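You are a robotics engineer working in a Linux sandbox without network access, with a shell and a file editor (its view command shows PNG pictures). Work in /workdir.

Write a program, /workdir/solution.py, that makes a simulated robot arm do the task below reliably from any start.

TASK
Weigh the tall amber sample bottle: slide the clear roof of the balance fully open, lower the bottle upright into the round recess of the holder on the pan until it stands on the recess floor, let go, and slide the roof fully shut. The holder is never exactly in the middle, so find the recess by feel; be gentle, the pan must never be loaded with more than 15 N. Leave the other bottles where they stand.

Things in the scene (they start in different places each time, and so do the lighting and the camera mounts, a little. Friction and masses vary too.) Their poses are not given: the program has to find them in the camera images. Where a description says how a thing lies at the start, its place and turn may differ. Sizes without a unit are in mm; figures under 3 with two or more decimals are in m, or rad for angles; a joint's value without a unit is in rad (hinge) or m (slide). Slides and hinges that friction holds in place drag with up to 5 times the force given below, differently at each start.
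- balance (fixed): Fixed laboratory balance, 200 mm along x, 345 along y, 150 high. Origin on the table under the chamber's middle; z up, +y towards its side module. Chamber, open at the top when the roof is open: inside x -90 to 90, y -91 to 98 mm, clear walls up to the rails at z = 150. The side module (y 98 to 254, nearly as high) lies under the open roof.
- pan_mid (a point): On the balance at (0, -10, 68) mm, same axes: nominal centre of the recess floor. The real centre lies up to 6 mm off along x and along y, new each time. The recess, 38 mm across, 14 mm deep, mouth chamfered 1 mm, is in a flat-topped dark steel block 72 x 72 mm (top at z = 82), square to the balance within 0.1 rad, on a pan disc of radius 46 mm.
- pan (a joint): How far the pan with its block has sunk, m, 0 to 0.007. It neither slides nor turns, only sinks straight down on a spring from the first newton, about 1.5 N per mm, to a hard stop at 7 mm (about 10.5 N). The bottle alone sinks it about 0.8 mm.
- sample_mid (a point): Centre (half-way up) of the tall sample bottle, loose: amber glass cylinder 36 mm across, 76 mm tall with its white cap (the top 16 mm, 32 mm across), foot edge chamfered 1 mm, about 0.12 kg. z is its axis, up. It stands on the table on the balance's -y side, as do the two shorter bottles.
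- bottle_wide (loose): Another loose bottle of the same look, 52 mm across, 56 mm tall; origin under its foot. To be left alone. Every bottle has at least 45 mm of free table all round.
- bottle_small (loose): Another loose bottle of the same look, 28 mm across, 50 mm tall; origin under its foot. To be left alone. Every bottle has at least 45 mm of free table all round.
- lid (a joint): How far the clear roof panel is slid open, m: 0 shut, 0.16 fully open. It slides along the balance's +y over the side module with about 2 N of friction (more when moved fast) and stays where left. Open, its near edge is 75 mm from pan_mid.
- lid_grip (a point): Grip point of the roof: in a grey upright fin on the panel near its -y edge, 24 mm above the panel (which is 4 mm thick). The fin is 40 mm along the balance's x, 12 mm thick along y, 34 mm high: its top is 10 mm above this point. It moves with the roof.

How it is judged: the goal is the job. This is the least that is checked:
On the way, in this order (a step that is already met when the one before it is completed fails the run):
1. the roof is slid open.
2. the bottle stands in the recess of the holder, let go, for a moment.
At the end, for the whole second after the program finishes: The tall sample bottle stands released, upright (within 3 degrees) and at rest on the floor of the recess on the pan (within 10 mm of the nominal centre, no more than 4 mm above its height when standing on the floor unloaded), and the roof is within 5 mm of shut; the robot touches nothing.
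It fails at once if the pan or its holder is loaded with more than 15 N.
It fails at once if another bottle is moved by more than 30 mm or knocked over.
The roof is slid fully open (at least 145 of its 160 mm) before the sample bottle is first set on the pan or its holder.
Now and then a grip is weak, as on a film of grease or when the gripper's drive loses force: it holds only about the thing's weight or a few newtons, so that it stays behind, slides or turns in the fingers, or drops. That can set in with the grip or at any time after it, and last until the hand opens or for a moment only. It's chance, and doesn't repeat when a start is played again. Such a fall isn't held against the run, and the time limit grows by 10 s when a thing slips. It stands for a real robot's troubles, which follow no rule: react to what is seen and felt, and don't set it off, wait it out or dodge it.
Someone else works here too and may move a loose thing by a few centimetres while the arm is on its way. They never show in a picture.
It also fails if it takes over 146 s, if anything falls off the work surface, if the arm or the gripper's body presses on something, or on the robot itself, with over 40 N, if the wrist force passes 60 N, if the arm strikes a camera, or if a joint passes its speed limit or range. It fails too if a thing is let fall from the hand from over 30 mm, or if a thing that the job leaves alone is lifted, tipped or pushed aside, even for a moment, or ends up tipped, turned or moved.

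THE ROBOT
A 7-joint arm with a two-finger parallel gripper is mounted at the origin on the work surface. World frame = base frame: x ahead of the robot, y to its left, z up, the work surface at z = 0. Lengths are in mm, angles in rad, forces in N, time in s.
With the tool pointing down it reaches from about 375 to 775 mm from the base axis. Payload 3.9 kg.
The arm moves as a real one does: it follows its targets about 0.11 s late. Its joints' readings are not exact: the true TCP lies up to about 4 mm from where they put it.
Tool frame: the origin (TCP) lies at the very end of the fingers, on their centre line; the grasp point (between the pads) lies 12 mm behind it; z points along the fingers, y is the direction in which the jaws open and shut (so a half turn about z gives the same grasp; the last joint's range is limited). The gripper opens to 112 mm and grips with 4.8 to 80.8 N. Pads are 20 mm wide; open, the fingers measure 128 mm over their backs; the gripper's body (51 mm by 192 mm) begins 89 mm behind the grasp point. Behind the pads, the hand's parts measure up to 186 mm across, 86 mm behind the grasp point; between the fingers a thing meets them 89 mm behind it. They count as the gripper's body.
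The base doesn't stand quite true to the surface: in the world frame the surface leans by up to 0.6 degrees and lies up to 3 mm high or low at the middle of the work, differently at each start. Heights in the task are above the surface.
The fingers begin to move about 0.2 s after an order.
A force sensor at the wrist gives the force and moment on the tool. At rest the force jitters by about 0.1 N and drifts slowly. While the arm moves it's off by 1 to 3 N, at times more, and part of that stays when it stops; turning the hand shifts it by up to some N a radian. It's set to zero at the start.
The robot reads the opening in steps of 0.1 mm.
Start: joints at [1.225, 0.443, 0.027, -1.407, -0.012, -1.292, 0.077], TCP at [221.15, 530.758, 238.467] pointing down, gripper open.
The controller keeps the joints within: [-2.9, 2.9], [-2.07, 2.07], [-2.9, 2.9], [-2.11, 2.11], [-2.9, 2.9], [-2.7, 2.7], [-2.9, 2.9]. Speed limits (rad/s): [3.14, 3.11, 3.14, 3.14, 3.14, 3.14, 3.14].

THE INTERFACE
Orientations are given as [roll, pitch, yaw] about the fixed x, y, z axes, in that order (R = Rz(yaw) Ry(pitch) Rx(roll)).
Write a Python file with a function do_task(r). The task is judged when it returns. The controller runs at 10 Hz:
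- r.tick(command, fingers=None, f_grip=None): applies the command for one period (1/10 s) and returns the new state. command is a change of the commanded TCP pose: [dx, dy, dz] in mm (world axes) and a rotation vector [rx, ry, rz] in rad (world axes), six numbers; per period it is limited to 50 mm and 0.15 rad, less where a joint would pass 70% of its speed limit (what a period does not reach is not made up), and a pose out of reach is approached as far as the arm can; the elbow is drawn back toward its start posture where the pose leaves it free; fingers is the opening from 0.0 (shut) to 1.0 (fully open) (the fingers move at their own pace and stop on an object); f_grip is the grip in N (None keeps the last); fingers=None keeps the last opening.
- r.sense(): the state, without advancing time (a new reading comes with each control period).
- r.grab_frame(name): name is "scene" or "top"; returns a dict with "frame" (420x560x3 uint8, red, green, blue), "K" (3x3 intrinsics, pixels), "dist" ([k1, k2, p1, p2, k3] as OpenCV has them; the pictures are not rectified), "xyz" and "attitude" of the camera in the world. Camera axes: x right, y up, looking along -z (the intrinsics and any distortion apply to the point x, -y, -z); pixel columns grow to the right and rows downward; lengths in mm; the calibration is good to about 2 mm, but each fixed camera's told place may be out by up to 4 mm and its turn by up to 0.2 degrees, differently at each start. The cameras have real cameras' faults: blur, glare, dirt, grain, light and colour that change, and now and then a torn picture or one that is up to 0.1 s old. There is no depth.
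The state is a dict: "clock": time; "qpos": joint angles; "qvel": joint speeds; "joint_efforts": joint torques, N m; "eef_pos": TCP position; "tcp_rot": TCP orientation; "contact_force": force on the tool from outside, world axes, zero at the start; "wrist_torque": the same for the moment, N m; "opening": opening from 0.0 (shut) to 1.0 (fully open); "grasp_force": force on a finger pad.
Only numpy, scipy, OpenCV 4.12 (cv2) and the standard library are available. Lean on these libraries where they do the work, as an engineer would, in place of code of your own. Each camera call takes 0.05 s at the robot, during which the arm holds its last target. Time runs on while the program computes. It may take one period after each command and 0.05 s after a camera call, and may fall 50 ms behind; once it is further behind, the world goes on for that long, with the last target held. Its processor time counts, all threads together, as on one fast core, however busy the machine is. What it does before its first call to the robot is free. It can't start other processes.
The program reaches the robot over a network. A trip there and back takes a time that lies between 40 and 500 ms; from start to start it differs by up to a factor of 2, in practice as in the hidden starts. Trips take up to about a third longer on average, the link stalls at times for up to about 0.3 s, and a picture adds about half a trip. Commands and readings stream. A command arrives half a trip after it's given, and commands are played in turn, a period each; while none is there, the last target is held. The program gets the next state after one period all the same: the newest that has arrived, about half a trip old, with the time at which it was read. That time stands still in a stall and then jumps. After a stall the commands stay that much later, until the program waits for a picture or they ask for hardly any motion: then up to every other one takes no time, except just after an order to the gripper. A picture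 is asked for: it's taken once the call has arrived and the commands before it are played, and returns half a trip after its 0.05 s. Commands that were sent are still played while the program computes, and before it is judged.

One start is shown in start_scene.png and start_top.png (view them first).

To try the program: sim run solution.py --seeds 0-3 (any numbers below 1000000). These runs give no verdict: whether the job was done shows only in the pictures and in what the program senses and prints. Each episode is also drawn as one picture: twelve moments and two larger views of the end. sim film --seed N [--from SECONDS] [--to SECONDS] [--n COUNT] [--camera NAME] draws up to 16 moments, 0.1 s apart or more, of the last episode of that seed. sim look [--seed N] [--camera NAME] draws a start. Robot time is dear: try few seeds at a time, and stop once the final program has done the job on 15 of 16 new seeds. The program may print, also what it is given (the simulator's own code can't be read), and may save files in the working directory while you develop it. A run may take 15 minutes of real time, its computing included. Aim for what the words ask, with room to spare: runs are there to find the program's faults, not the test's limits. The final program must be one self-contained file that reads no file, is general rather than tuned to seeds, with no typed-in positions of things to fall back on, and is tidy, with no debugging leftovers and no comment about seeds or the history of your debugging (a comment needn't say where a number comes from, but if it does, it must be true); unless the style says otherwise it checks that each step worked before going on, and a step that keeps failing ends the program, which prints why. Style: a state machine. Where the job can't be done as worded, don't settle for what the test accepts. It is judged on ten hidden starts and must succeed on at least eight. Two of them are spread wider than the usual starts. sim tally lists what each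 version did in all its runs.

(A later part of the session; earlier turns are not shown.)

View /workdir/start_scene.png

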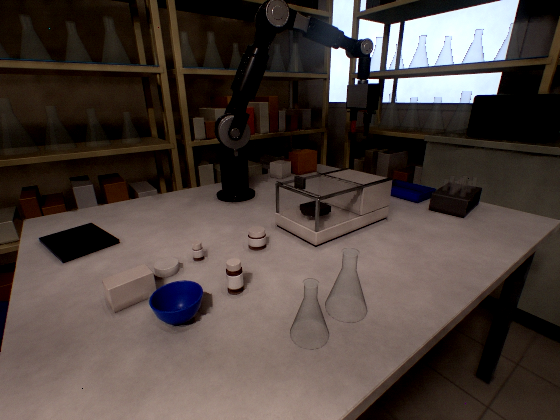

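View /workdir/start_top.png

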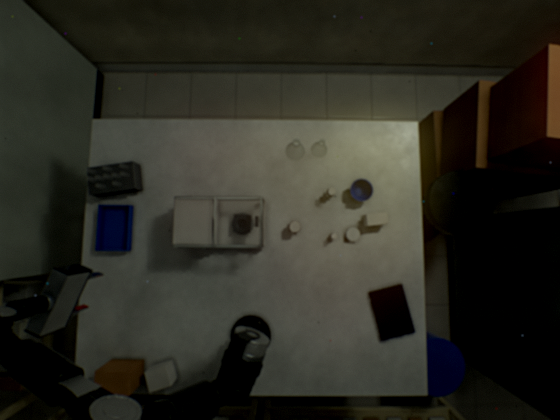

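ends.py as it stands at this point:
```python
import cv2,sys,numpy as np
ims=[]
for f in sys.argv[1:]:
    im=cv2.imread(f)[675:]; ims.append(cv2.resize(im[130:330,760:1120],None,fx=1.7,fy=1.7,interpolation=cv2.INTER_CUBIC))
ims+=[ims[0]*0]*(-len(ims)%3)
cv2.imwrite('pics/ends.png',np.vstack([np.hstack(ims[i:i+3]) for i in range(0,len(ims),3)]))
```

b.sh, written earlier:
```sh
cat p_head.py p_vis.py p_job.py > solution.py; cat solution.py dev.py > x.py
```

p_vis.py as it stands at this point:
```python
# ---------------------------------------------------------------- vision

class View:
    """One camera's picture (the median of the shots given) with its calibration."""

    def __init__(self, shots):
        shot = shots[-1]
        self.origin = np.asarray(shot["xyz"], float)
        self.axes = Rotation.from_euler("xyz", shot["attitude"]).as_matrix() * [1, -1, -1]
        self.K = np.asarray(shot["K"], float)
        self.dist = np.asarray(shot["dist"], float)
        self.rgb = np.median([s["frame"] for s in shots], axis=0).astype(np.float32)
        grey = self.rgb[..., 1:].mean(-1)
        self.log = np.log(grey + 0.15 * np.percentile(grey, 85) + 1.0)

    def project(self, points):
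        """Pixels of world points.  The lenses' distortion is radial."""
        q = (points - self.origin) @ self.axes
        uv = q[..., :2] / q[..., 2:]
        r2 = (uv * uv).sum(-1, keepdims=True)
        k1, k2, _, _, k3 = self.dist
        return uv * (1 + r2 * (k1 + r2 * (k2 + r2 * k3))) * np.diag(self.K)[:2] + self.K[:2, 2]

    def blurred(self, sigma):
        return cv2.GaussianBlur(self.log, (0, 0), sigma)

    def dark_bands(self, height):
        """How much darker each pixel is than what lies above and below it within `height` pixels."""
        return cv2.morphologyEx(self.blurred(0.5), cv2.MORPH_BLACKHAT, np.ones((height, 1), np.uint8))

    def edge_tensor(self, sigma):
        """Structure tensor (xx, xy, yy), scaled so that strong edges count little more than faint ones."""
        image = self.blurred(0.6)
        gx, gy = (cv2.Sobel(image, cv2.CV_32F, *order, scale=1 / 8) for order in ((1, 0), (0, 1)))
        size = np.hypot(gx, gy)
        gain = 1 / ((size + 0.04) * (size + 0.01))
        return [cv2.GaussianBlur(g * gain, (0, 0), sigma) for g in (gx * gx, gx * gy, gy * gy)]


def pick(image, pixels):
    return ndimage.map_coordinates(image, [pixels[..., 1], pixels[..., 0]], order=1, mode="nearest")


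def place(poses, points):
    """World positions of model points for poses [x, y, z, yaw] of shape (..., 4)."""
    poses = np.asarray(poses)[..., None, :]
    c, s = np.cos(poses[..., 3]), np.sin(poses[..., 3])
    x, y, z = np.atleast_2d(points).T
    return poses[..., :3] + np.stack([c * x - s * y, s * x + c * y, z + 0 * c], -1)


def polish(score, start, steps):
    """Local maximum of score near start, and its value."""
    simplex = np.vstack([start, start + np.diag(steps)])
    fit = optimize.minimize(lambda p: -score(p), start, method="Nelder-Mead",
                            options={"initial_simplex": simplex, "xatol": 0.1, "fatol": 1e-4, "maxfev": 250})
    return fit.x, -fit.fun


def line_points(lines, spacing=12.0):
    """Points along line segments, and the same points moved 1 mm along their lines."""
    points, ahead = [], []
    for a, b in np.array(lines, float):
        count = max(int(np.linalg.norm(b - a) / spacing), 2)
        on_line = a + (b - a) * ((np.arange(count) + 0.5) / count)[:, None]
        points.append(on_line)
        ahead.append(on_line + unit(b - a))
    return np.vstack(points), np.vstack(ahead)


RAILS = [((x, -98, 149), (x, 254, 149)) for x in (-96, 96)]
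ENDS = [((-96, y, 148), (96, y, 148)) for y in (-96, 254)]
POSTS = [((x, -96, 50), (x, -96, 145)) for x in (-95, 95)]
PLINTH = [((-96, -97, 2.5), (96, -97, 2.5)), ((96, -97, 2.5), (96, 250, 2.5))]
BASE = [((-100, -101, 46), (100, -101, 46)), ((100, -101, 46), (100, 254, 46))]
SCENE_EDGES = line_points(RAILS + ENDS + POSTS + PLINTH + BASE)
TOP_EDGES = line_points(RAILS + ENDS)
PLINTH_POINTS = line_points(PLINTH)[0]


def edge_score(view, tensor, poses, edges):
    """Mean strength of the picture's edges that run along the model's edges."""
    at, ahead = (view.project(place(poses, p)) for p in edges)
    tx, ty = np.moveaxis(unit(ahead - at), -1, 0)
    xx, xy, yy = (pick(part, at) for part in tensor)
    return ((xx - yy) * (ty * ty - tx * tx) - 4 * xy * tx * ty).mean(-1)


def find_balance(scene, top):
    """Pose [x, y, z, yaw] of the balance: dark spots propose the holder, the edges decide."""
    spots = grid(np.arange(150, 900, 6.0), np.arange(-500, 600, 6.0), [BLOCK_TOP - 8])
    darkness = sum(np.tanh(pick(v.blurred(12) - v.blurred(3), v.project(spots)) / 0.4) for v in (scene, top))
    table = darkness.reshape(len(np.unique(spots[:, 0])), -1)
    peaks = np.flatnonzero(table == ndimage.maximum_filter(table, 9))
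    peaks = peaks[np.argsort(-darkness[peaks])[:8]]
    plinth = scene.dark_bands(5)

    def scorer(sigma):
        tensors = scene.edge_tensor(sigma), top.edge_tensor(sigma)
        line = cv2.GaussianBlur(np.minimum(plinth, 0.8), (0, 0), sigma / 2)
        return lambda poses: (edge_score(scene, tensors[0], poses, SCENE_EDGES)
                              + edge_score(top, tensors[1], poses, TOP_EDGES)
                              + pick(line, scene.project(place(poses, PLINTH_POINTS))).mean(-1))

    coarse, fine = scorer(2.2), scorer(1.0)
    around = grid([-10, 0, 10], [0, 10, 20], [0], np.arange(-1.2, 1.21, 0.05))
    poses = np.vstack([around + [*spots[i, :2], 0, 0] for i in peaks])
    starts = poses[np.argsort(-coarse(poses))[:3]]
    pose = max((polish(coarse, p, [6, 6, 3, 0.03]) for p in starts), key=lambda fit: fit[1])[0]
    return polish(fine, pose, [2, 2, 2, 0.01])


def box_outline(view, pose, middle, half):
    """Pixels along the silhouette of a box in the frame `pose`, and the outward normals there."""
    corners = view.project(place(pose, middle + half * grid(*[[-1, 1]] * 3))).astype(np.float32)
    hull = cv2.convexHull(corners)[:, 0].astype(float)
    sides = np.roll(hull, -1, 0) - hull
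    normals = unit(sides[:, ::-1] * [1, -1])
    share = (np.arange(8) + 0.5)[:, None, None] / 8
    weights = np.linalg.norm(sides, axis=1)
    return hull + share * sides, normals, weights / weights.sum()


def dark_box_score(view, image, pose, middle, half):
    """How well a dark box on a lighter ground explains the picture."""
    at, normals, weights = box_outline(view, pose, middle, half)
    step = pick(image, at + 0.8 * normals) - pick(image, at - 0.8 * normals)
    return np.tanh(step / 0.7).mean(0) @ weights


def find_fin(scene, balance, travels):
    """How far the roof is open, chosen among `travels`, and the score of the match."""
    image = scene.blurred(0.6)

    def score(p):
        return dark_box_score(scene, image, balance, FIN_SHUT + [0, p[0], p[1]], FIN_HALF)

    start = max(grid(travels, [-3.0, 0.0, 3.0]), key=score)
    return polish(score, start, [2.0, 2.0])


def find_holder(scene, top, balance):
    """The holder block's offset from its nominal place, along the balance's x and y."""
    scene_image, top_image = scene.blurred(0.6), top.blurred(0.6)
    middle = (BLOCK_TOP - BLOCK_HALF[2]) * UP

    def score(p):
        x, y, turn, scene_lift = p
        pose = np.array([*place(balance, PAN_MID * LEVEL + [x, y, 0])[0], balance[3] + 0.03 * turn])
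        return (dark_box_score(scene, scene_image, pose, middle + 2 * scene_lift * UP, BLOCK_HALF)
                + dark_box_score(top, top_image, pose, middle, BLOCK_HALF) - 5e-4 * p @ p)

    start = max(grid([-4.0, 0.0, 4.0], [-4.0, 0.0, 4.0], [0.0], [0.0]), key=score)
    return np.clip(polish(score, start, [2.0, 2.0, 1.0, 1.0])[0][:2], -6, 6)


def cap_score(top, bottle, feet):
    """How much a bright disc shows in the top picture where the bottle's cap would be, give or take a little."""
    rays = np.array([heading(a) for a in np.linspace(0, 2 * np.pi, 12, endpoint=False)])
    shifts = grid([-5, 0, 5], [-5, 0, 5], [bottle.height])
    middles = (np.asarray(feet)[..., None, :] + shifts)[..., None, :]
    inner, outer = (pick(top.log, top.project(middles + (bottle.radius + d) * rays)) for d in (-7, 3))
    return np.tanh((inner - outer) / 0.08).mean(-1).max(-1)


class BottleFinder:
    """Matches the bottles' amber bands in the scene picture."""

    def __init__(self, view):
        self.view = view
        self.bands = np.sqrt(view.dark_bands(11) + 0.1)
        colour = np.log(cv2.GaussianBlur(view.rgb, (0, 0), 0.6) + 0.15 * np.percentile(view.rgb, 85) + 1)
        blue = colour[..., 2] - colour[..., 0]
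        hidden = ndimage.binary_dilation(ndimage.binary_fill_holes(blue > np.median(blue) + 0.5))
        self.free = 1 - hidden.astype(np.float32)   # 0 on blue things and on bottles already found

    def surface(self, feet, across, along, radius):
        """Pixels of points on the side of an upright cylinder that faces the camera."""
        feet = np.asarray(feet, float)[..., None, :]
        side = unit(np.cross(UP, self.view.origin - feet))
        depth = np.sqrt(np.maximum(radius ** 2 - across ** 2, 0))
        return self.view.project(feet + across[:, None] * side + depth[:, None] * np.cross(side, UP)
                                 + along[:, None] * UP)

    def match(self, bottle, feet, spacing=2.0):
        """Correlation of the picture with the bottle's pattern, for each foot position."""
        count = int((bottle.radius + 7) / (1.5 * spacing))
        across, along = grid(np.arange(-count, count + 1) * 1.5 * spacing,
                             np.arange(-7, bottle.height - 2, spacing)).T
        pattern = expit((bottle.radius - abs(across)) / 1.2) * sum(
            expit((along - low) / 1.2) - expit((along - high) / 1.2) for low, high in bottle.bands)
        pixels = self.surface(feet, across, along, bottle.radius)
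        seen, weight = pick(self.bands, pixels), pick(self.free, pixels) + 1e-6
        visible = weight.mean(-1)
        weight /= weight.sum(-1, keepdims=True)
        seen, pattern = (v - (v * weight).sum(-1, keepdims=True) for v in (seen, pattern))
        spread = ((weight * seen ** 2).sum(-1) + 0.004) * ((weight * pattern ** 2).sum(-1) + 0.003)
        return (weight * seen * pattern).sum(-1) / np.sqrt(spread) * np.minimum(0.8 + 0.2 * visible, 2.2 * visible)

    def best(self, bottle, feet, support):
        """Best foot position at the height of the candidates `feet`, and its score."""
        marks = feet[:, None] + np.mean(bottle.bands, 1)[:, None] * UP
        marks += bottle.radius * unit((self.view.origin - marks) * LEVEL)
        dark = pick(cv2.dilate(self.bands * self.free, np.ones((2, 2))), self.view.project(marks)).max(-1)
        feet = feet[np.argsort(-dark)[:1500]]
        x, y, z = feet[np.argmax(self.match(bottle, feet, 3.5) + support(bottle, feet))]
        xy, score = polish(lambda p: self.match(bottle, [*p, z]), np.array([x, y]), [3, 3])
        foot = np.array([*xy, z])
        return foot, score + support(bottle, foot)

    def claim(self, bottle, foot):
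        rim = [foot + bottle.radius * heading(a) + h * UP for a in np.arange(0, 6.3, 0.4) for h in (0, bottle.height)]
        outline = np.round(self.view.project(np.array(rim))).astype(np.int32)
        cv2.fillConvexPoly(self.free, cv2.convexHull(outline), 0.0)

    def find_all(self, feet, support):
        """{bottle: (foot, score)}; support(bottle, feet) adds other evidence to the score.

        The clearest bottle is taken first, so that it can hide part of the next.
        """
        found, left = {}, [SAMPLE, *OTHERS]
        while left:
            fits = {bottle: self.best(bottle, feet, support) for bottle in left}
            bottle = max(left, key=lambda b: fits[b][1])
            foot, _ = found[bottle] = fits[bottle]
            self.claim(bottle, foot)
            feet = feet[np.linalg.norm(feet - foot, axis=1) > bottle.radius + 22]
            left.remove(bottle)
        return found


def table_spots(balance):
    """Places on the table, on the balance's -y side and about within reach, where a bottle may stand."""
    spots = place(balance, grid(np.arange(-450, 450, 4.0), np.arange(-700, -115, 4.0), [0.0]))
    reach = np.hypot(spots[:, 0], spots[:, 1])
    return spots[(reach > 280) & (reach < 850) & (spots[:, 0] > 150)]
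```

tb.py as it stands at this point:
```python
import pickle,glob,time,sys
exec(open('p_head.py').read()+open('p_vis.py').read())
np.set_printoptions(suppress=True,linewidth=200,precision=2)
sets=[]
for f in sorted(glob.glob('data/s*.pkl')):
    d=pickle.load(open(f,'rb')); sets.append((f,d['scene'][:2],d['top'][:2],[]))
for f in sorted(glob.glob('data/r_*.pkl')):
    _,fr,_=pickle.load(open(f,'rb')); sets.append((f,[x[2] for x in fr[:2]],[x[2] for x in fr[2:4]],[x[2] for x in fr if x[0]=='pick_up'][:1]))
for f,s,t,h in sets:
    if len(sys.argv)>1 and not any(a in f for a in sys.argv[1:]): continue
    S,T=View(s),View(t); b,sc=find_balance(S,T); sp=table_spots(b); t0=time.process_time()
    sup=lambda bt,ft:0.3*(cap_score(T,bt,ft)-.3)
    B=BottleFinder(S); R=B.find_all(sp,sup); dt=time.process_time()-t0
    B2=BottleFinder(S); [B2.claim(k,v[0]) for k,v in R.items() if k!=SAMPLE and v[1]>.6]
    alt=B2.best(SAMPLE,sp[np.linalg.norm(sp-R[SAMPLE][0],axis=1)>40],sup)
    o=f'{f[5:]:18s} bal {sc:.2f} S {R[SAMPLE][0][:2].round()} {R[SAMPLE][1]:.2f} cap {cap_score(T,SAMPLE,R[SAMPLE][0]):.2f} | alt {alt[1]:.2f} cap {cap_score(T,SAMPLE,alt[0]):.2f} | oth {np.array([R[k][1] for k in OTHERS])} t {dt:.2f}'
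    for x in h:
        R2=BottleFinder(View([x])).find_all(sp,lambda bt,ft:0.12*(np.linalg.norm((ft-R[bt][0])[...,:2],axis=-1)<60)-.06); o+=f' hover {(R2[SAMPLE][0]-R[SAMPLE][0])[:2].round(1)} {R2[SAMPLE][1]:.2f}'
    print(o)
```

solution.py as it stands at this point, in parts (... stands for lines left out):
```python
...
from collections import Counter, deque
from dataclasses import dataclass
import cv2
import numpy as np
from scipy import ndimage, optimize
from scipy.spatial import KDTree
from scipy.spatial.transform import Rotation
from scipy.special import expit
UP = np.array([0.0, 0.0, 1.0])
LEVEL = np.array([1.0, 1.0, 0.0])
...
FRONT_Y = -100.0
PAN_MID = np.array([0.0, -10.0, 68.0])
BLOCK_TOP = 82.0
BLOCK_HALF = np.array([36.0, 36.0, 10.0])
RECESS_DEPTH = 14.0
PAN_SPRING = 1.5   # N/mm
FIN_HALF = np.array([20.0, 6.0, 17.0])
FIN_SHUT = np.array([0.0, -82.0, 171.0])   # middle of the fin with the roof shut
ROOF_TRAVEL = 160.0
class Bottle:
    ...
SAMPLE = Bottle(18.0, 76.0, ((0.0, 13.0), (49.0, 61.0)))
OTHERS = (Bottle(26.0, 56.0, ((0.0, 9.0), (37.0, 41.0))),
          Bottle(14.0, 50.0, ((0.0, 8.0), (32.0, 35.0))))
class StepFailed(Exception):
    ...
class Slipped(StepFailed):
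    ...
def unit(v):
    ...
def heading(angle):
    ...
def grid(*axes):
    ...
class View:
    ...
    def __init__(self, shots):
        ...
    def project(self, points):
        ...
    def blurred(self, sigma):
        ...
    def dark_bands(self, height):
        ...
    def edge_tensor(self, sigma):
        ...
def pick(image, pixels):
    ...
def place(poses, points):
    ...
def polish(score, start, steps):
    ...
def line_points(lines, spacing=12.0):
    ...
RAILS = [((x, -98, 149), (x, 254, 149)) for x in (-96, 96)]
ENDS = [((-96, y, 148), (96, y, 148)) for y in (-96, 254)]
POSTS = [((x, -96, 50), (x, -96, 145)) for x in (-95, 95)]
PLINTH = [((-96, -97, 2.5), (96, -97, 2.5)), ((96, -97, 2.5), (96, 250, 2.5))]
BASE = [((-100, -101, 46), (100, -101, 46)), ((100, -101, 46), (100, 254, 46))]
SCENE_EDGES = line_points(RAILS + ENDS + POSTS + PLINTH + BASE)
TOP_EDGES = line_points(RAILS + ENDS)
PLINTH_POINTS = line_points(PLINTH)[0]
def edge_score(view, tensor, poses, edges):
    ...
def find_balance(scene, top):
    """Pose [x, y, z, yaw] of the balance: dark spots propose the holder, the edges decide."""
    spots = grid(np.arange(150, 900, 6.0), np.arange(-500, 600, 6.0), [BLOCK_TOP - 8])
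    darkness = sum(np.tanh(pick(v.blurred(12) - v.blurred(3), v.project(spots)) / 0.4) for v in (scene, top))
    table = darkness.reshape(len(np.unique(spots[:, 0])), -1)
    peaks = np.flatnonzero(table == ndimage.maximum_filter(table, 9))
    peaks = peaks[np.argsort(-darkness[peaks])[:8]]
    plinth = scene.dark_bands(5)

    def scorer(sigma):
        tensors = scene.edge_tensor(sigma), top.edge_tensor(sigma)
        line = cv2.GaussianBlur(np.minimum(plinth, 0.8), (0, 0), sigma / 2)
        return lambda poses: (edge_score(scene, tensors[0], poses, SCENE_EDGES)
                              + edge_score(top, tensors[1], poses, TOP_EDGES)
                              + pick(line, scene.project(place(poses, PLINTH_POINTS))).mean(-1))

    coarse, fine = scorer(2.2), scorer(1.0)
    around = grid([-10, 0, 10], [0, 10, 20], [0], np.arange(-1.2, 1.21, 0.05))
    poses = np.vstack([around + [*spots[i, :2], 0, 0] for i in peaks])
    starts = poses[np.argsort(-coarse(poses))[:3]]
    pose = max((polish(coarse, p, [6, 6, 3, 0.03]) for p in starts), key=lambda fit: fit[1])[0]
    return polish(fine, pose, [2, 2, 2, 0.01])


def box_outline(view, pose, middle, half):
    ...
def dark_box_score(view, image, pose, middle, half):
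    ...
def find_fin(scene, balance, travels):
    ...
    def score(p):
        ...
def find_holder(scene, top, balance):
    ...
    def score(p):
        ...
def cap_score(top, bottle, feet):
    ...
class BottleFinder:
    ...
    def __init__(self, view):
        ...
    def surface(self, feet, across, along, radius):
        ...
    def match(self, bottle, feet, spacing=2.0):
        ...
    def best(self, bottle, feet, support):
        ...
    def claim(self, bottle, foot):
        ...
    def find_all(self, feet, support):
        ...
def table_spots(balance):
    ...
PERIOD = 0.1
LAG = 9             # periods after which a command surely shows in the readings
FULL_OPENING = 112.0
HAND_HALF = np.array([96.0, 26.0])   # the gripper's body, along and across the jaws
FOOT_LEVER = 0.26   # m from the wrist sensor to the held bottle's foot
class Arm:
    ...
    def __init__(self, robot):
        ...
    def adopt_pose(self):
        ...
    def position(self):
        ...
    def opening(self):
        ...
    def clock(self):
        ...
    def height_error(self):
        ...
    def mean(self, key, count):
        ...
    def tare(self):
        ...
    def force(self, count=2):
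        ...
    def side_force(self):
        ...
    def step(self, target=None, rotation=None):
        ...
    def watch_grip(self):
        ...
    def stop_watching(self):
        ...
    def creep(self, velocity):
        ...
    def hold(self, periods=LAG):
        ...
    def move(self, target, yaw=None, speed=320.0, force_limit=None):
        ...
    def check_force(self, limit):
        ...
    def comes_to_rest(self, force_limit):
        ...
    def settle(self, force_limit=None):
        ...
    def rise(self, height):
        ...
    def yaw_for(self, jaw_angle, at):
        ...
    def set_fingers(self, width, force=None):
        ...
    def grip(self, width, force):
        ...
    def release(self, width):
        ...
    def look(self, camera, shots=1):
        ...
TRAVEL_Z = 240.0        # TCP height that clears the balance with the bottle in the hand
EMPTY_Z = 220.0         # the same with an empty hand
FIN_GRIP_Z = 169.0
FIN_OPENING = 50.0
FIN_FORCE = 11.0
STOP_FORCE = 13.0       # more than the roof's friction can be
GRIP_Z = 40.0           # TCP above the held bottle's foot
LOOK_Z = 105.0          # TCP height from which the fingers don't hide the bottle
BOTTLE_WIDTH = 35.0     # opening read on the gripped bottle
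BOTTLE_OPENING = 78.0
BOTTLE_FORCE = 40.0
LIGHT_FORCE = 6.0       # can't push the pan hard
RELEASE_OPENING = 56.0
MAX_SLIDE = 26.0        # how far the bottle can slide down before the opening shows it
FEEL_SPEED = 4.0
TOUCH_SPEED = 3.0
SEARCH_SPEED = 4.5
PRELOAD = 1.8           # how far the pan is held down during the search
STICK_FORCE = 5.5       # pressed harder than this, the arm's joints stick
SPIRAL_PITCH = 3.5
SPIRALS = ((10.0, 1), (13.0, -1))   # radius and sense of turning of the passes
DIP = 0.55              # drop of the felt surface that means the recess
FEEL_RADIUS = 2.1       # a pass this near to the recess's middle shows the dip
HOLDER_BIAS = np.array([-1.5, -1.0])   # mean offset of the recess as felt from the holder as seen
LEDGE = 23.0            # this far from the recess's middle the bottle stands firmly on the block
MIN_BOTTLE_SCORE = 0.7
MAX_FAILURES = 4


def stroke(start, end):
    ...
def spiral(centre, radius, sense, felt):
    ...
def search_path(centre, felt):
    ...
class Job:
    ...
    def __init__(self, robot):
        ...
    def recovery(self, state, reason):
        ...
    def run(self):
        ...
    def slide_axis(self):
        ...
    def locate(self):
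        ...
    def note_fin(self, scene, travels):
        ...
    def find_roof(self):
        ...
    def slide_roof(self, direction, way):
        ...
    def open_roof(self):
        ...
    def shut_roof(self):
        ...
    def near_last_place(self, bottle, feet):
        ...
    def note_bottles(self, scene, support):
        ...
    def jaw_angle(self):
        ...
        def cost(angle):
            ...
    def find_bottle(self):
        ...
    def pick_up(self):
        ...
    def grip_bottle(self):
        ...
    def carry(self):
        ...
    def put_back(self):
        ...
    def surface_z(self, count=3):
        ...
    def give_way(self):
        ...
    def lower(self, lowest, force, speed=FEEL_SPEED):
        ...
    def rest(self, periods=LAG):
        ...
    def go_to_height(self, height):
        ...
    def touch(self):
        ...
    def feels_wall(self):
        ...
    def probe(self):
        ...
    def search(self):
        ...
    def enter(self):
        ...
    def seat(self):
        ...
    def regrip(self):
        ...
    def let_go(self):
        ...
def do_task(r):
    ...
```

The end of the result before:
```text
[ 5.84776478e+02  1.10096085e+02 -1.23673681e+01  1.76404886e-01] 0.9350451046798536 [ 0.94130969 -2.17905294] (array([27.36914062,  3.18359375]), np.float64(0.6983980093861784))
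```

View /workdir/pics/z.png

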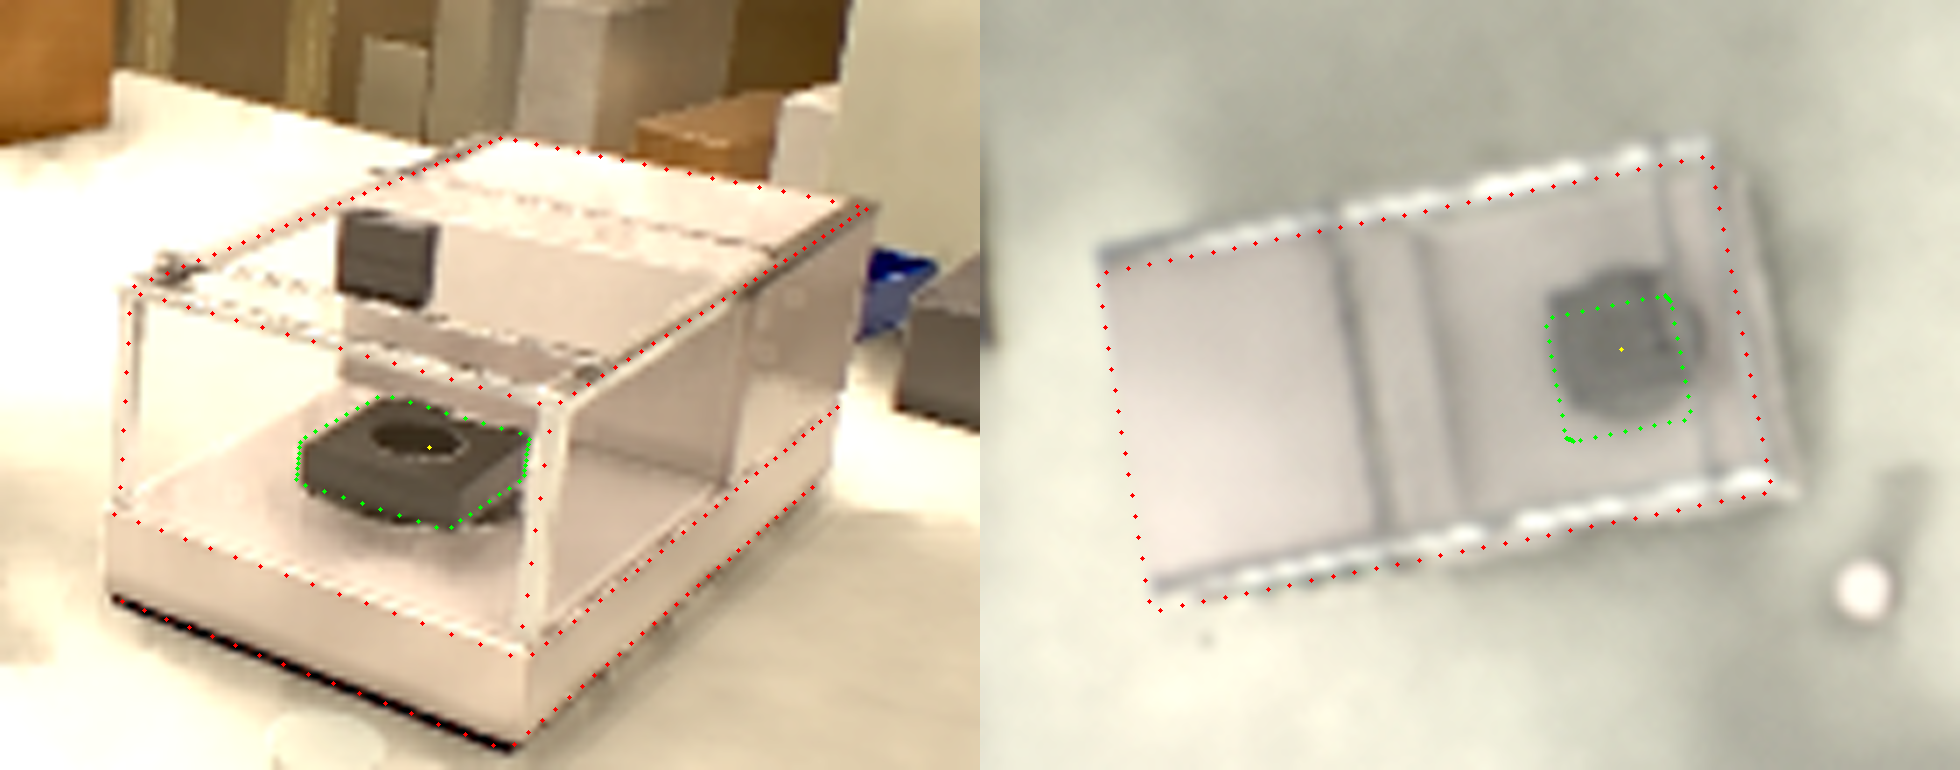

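```bash
cd /workdir; python3 - <<'E'
s=open('p_vis.py').read()
s=s.replace("def scorer(sigma):\n        tensors = scene.edge_tensor(sigma), top.edge_tensor(sigma)","def scorer(sigma, top_sigma):\n        tensors = scene.edge_tensor(sigma), top.edge_tensor(top_sigma)")
s=s.replace("PLINTH_POINTS))).mean(-1))","PLINTH_POINTS))).mean(-1)\n                              - ZP * poses[..., 2] ** 2)")
s=s.replace("scorer(2.2), scorer(1.0)","scorer(2.2, 2.2), scorer(1.0, TS)")
open('p_vis2.py','w').write(s)
E
cat > ev2.py <<'E'
import pickle,glob
exec(open('p_head.py').read()+open('p_vis2.py').read())
np.set_printoptions(suppress=True,linewidth=220,precision=1)
seen={}
for f in sorted(glob.glob('data/r_*.pkl')):
    log,fr,_=pickle.load(open(f,'rb')); e=[l for l in log if l[0]=='let_go']
    L=[x for x in fr if x[0]=='locate']
    if e: seen[f.split('_')[1]]=(View([x[2] for x in L if x[1]=='scene']),View([x[2] for x in L if x[1]=='top']),e[0][2]['eef_pos'])
for TS,ZP in((1,0),(1.7,0),(2.4,0),(1,1e-3),(1.7,1e-3),(2.4,1e-3),(1.7,3e-3),(2.4,3e-3)):
    E=[];Z=[];SC=[]
    for k,(S,T,e) in seen.items():
        b,sc=find_balance(S,T); o=find_holder(S,T,b); E.append(Rotation.from_euler('z',-b[3]).apply(e-b[:3])[:2]-PAN_MID[:2]-o); Z.append(b[2]); SC.append(sc)
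    E=np.array(E); r=np.linalg.norm(E-E.mean(0),axis=1); print(TS,ZP,len(E),'mean',E.mean(0),'sd',E.std(0),'worst',np.sort(r)[-4:],'z',np.round([min(Z),np.mean(Z),max(Z)],1),'score',round(min(SC),2))
E
OMP_NUM_THREADS=1 python3 ev2.py
```

```text
1 0 20 mean [-1.1 -1.1] sd [3.  2.8] worst [ 4.5  5.9  6.2 11.3] z [-12.4  -1.1   9.7] score 0.94
1.7 0 20 mean [-1.  -1.2] sd [2.8 2.8] worst [5.7 6.4 6.6 9.3] z [-10.   -1.2   9.7] score 0.9
2.4 0 20 mean [-0.8 -1.5] sd [2.6 2.8] worst [5.5 6.1 6.8 8.3] z [-8.9 -1.6  9.3] score 0.89
1 0.001 20 mean [-1.6  0.2] sd [2.  3.9] worst [ 4.7  6.   8.6 12.8] z [-5.7 -0.2  7.5] score 0.88
1.7 0.001 20 mean [-1.4 -0.3] sd [2.  3.7] worst [ 5.1  5.4  8.4 11.3] z [-4.3 -0.6  5.6] score 0.87
2.4 0.001 20 mean [-1.4 -0.4] sd [2.1 3.6] worst [ 5.   5.2  9.  11.3] z [-3.8 -0.7  5.1] score 0.86
1.7 0.003 20 mean [-1.5 -0. ] sd [2.4 4. ] worst [ 4.9  5.  11.5 12.4] z [-2.4 -0.3  3.4] score 0.86
2.4 0.003 20 mean [-1.5 -0.1] sd [2.6 4.1] worst [ 4.7  5.2 12.2 12.5] z [-2.  -0.4  3. ] score 0.85
```

```bash
cd /workdir; python3 - <<'E'
s=open('p_vis.py').read()
a="""    def scorer(sigma):
        tensors = scene.edge_tensor(sigma), top.edge_tensor(sigma)
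"""
assert a in s
s=s.replace(a,"""    top_tensor = top.edge_tensor(2.3)   # smooth enough to merge the two sides of a rail

    def scorer(sigma):
        scene_tensor = scene.edge_tensor(sigma)
""").replace("tensors[0]","scene_tensor").replace("tensors[1]","top_tensor").replace("dark_bands(5)\n\n","dark_bands(5)\n")
open('p_vis.py','w').write(s)
s=open('p_job.py').read()
s=s.replace("((10.0, 1), (13.0, -1))","((14.0, 1), (8.0, -1))").replace("[-1.5, -1.0]","[-1.0, -1.5]").replace("LIGHT_FORCE = 6.0       # can't push the pan hard","LIGHT_FORCE = 6.0       # centres the bottle without pushing the pan hard")
open('p_job.py','w').write(s)
E
sh b.sh; OMP_NUM_THREADS=1 python3 tb.py | awk '{print $1,$3,$0}' | grep -o '^[^ ]* [0-9.]*\|\] [01]\.[0-9]* cap\|alt [0-9.]*' | paste - - - | sort -k4 -n | head -4; sim run solution.py --seeds 200-207 | grep -v drawn
```

```text
r_749_778.pkl 1.16	] 0.85 cap	alt 0.58
r_8951_698.pkl 1.34	] 0.85 cap	alt 0.60
r_8951_777.pkl 1.34	] 0.85 cap	alt 0.60
r_8951_945.pkl 1.34	] 0.85 cap	alt 0.60
seed 200: ran (74.68 s, 1.28 s of it while the program computed)
  peaks (forces smoothed over 0.04 s; joint_speed as a share of its limit): {'wrist_N': 22.26, 'joint_speed': 0.42}
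  printed:
    55.7 s: floor felt 13.9 mm deep; at most 4.5 N on the holder
    Done after 73.0 s: the bottle is in the recess and the roof is shut.
seed 201: ran (71.23 s, 1.42 s of it while the program computed)
  peaks (forces smoothed over 0.04 s; joint_speed as a share of its limit): {'wrist_N': 20.57, 'joint_speed': 0.44}
  printed:
    52.5 s: floor felt 13.9 mm deep; at most 6.1 N on the holder
    Done after 69.5 s: the bottle is in the recess and the roof is shut.
seed 202: ran (83.08 s, 1.18 s of it while the program computed)
  peaks (forces smoothed over 0.04 s; joint_speed as a share of its limit): {'wrist_N': 29.3, 'joint_speed': 0.52}
  printed:
    64.0 s: floor felt 13.9 mm deep; at most 4.4 N on the holder
    Done after 81.4 s: the bottle is in the recess and the roof is shut.
seed 203: ran (79.09 s, 1.42 s of it while the program computed)
  peaks (forces smoothed over 0.04 s; joint_speed as a share of its limit): {'wrist_N': 21.73, 'joint_speed': 0.54}; upsets: ['sample was moved 23 mm at 22.8 s']
  printed:
    58.3 s: floor felt 13.8 mm deep; at most 7.1 N on the holder
    Done after 77.2 s: the bottle is in the recess and the roof is shut.
seed 204: ran (91.97 s, 1.76 s of it while the program computed)
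  peaks (forces smoothed over 0.04 s; joint_speed as a share of its limit): {'wrist_N': 21.45, 'joint_speed': 0.4}
  printed:
    31.2 s: pick_up failed: the grip fell from 40 to 28 N
    71.3 s: floor felt 13.9 mm deep; at most 8.3 N on the holder
    Done after 90.2 s: the bottle is in the recess and the roof is shut.
seed 205: ran (78.18 s, 1.62 s of it while the program computed)
  peaks (forces smoothed over 0.04 s; joint_speed as a share of its limit): {'wrist_N': 23.47, 'joint_speed': 0.57}; upsets: ['sample was moved 21 mm at 23.6 s']
  printed:
    58.5 s: floor felt 13.9 mm deep; at most 5.9 N on the holder
    Done after 76.4 s: the bottle is in the recess and the roof is shut.
seed 206: ran (80.2 s, 1.52 s of it while the program computed)
  peaks (forces smoothed over 0.04 s; joint_speed as a share of its limit): {'wrist_N': 20.05, 'joint_speed': 0.41}; upsets: ['sample was moved 22 mm at 23.6 s']
  printed:
    59.6 s: floor felt 14.0 mm deep; at most 6.9 N on the holder
    Done after 78.4 s: the bottle is in the recess and the roof is shut.
seed 207: ran (80.21 s, 1.62 s of it while the program computed)
  peaks (forces smoothed over 0.04 s; joint_speed as a share of its limit): {'wrist_N': 21.6, 'joint_speed': 0.41}; upsets: ['sample was moved 16 mm at 19.5 s']
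  printed:
    61.2 s: floor felt 14.1 mm deep; at most 4.7 N on the holder
    Done after 78.3 s: the bottle is in the recess and the roof is shut.
8 run
```

```bash
cd /workdir; sim run solution.py --seeds 208-215 | grep -v drawn; python3 ends.py pics/film_*_20[0-7].png; cp pics/ends.png pics/ends1.png; python3 ends.py pics/film_*_20[89].png pics/film_*_21[0-5].png; sim tally solution.py
```

View /workdir/pics/ends1.png

View /workdir/pics/ends.png

```text
seed 208: ran (72.87 s, 1.38 s of it while the program computed)
  peaks (forces smoothed over 0.04 s; joint_speed as a share of its limit): {'wrist_N': 24.74, 'joint_speed': 0.42}
  printed:
    54.8 s: floor felt 14.0 mm deep; at most 5.7 N on the holder
    Done after 71.1 s: the bottle is in the recess and the roof is shut.
seed 209: ran (82.0 s, 3.02 s of it while the program computed)
  peaks (forces smoothed over 0.04 s; joint_speed as a share of its limit): {'wrist_N': 25.29, 'joint_speed': 0.47}
  printed:
    0.0 s: locate failed: the sample bottle is not seen standing on the table
    0.0 s: locate failed: the sample bottle is not seen standing on the table
    62.8 s: floor felt 13.8 mm deep; at most 5.3 N on the holder
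    Done after 80.4 s: the bottle is in the recess and the roof is shut.
seed 210: ran (77.03 s, 1.72 s of it while the program computed)
  peaks (forces smoothed over 0.04 s; joint_speed as a share of its limit): {'wrist_N': 26.95, 'joint_speed': 0.43}; upsets: ['sample was moved 23 mm at 21.8 s']
  printed:
    58.1 s: floor felt 13.9 mm deep; at most 4.0 N on the holder
    Done after 75.2 s: the bottle is in the recess and the roof is shut.
seed 211: ran (76.24 s, 1.63 s of it while the program computed)
  peaks (forces smoothed over 0.04 s; joint_speed as a share of its limit): {'wrist_N': 25.2, 'joint_speed': 0.41}; upsets: ['sample was moved 22 mm at 23.0 s']
  printed:
    56.6 s: floor felt 14.1 mm deep; at most 4.9 N on the holder
    Done after 74.6 s: the bottle is in the recess and the roof is shut.
seed 212: ran (77.26 s, 1.36 s of it while the program computed)
  peaks (forces smoothed over 0.04 s; joint_speed as a share of its limit): {'wrist_N': 32.43, 'joint_speed': 0.42}
  printed:
    56.0 s: floor felt 13.7 mm deep; at most 4.8 N on the holder
    Done after 75.4 s: the bottle is in the recess and the roof is shut.
seed 213: ran (69.84 s, 1.16 s of it while the program computed)
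  peaks (forces smoothed over 0.04 s; joint_speed as a share of its limit): {'wrist_N': 23.76, 'joint_speed': 0.45}
  printed:
    51.3 s: floor felt 13.9 mm deep; at most 5.4 N on the holder
    Done after 68.2 s: the bottle is in the recess and the roof is shut.
seed 214: ran (72.78 s, 1.65 s of it while the program computed)
  peaks (forces smoothed over 0.04 s; joint_speed as a share of its limit): {'wrist_N': 31.31, 'joint_speed': 0.41}; upsets: ['sample was moved 24 mm at 19.4 s']
  printed:
    54.3 s: floor felt 13.6 mm deep; at most 5.2 N on the holder
    Done after 71.0 s: the bottle is in the recess and the roof is shut.
seed 215: ran (95.27 s, 1.7 s of it while the program computed)
  peaks (forces smoothed over 0.04 s; joint_speed as a share of its limit): {'wrist_N': 24.28, 'joint_speed': 0.4}; upsets: ['sample was moved 25 mm at 22.2 s']
  printed:
    75.4 s: floor felt 13.9 mm deep; at most 6.2 N on the holder
    Done after 93.5 s: the bottle is in the recess and the roof is shut.
8 run
version 1, cap.py: 8 runs, on seeds 0-7; peak wrist force 0 N, highest fall 0 mm, largest shift of a thing to be left alone 0 mm
version 2, x.py: 1 runs, on seeds 2; peak wrist force 24 N, highest fall 0 mm, largest shift of a thing to be left alone 0 mm
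version 3, x.py: 1 runs, on seeds 2; peak wrist force 26 N, highest fall 0 mm, largest shift of a thing to be left alone 0 mm
version 4, x.py: 4 runs, on seeds 0-1,3-4; peak wrist force 31 N, highest fall 0 mm, largest shift of a thing to be left alone 0 mm
version 5, x.py: 6 runs, on seeds 4-9; peak wrist force 41 N, highest fall 0 mm, largest shift of a thing to be left alone 1 mm
version 6, x.py: 6 runs, on seeds 5,8,10-13; peak wrist force 61 N, highest fall 2 mm, largest shift of a thing to be left alone 0 mm
version 7, x.py: 6 runs, on seeds 5-6,8,10-12; peak wrist force 35 N, highest fall 0 mm, largest shift of a thing to be left alone 0 mm
version 8, x.py: 8 runs, on seeds 11-12,14-19; peak wrist force 30 N, highest fall 0 mm, largest shift of a thing to be left alone 0 mm
version 9, solution.py: 8 runs, on seeds 100-107; peak wrist force 28 N, highest fall 0 mm, largest shift of a thing to be left alone 0 mm
version 10, x.py: 1 runs, on seeds 103; peak wrist force 26 N, highest fall 0 mm, largest shift of a thing to be left alone 0 mm
version 11, solution.py as it stands: 16 runs, on seeds 200-215; peak wrist force 32 N, highest fall 0 mm, largest shift of a thing to be left alone 0 mm
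```

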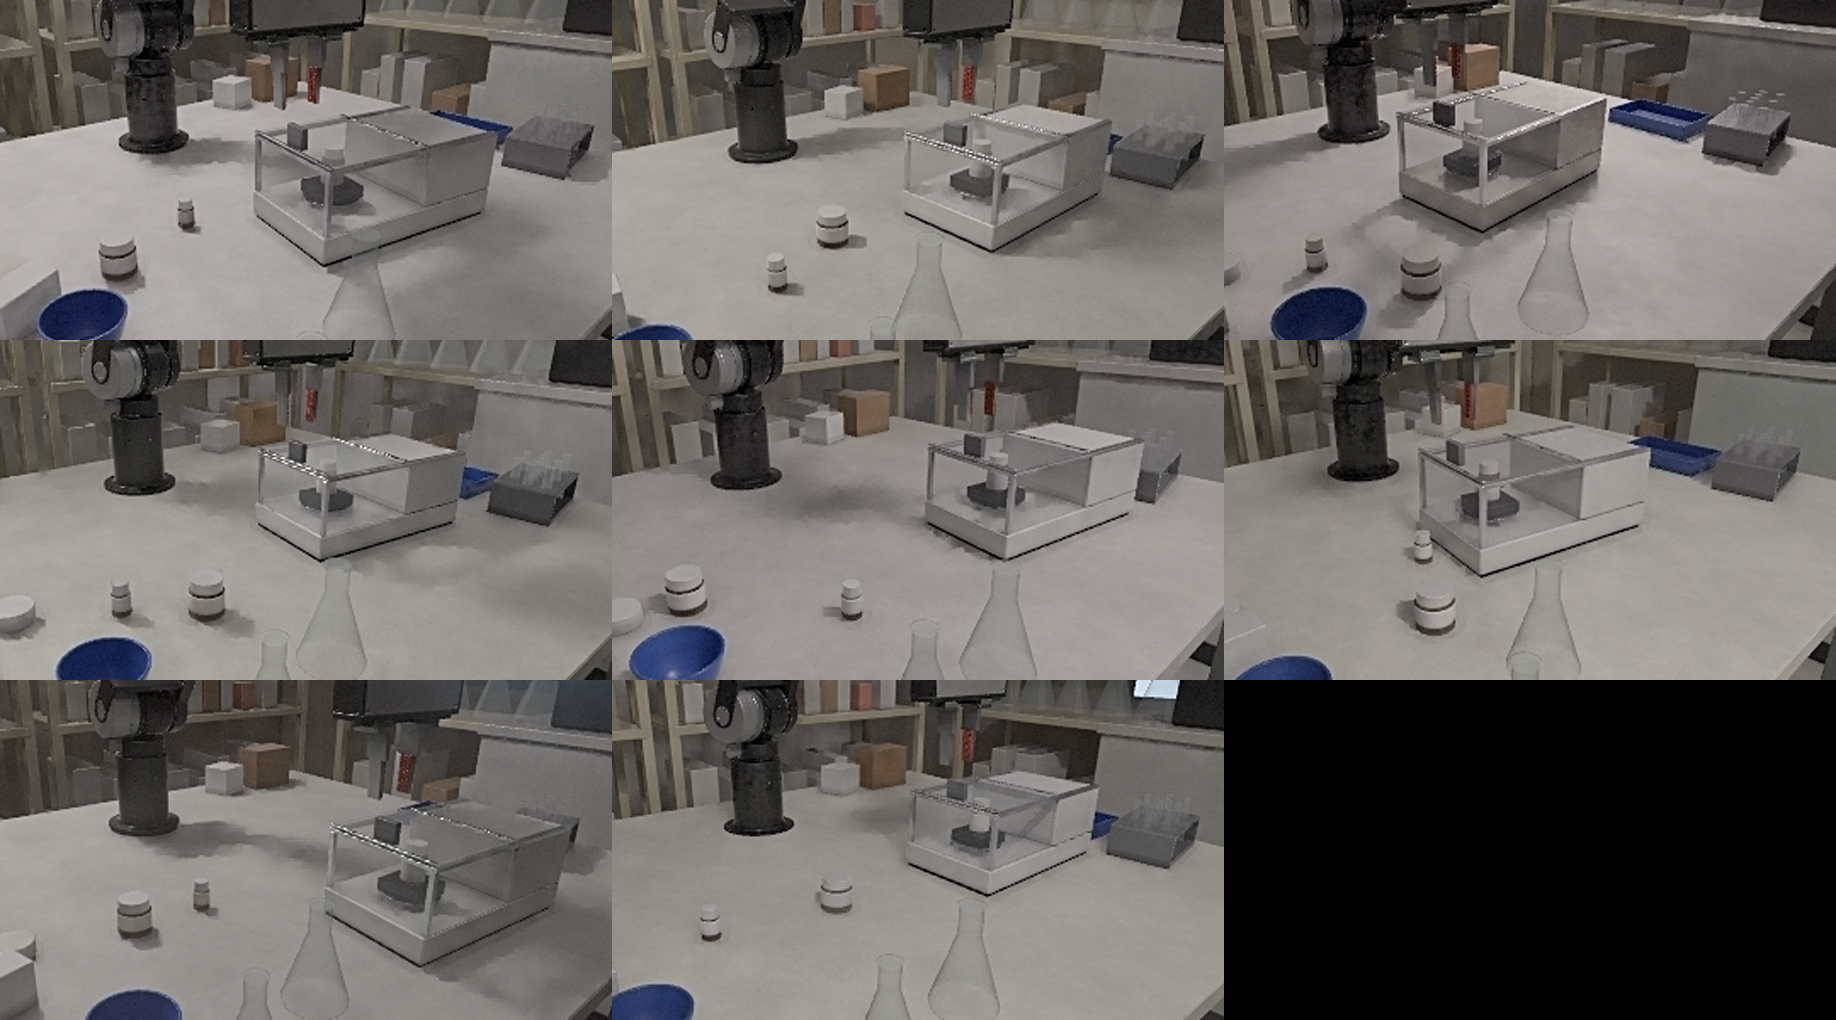

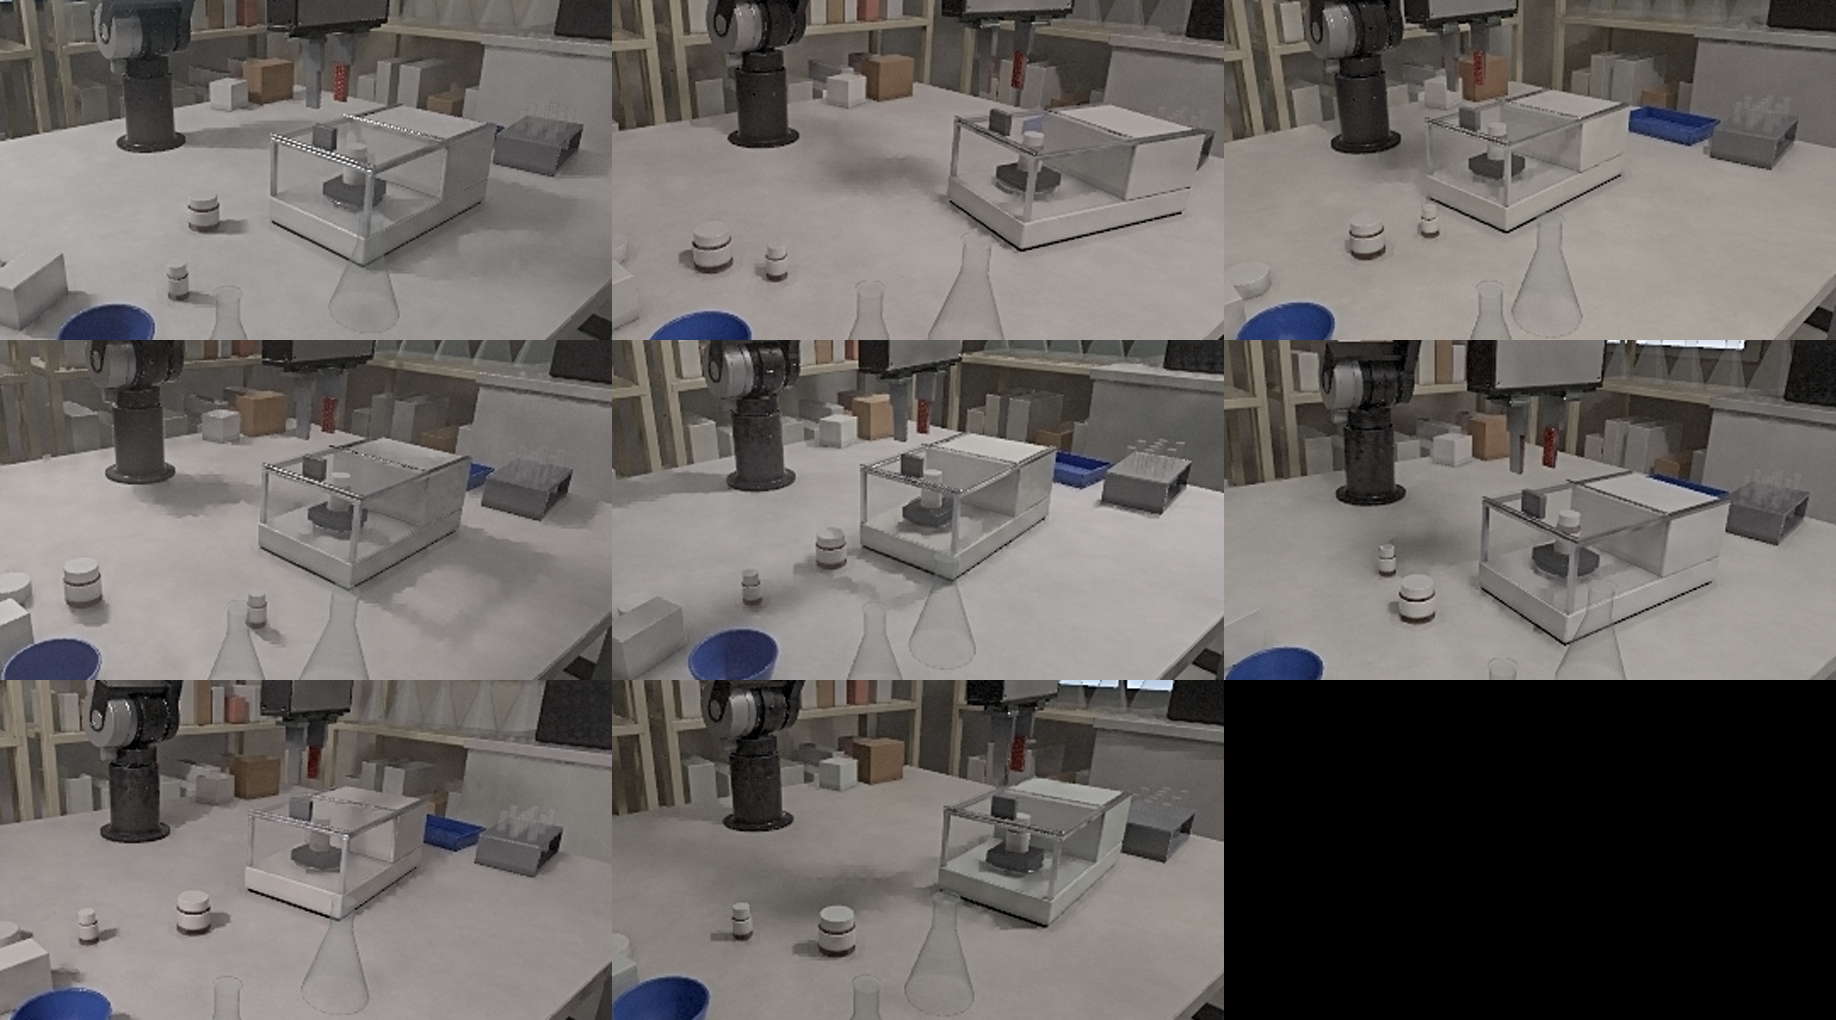

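```bash
cd /workdir; sim look --seed 209 --camera scene; python3 -c "
import cv2,glob
f=sorted(glob.glob('pics/look_209*'))[0]; cv2.imwrite('pics/z.png',cv2.resize(cv2.imread(f)[150:330,130:430],None,fx=4,fy=4,interpolation=cv2.INTER_CUBIC))"; grep -n -i "seed\|debug\|todo\|open(" solution.py; grep -c . solution.py; mkdir -p dev; mv p_*.py e[12].py ev*.py t.py t[vbr].py q*.py v.py f1.py rect.py am.py pl.py cap.py dev.py x.py ends.py b.sh o.txt data dev/; ls
```

View /workdir/pics/z.png

```text
picture: /workdir/pics/look_2.png
809
dev
pics
solution.py
start_scene.png
start_top.png
Traceback (most recent call last):
  File "<string>", line 3, in <module>
    f=sorted(glob.glob('pics/look_209*'))[0]; cv2.imwrite('pics/z.png',cv2.resize(cv2.imread(f)[150:330,130:430],None,fx=4,fy=4,interpolation=cv2.INTER_CUBIC))
      ~~~~~~~~~~~~~~~~~~~~~~~~~~~~~~~~~~~^^^
IndexError: list index out of range
```

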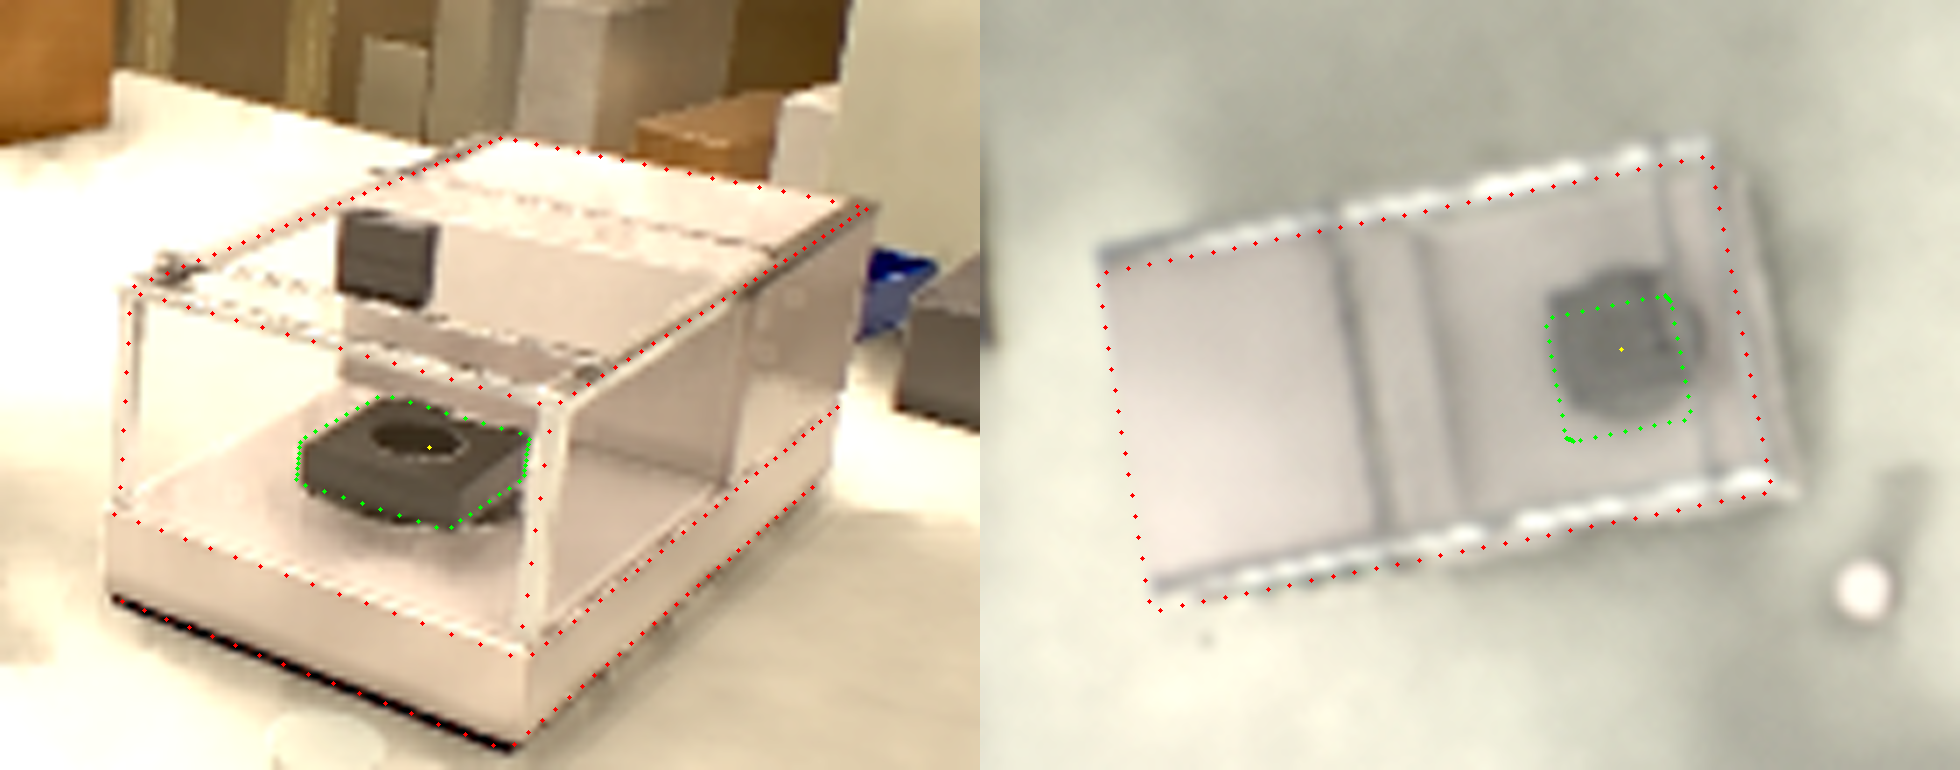

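View /workdir/pics/look_2.png

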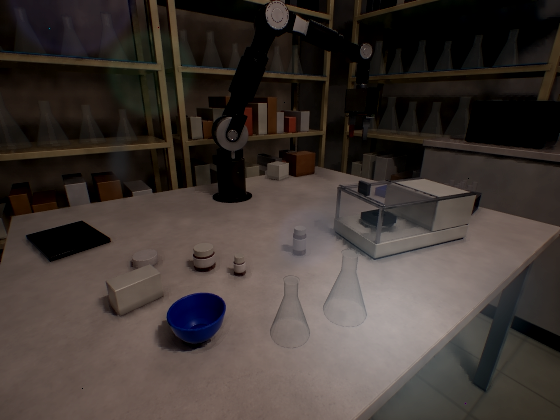

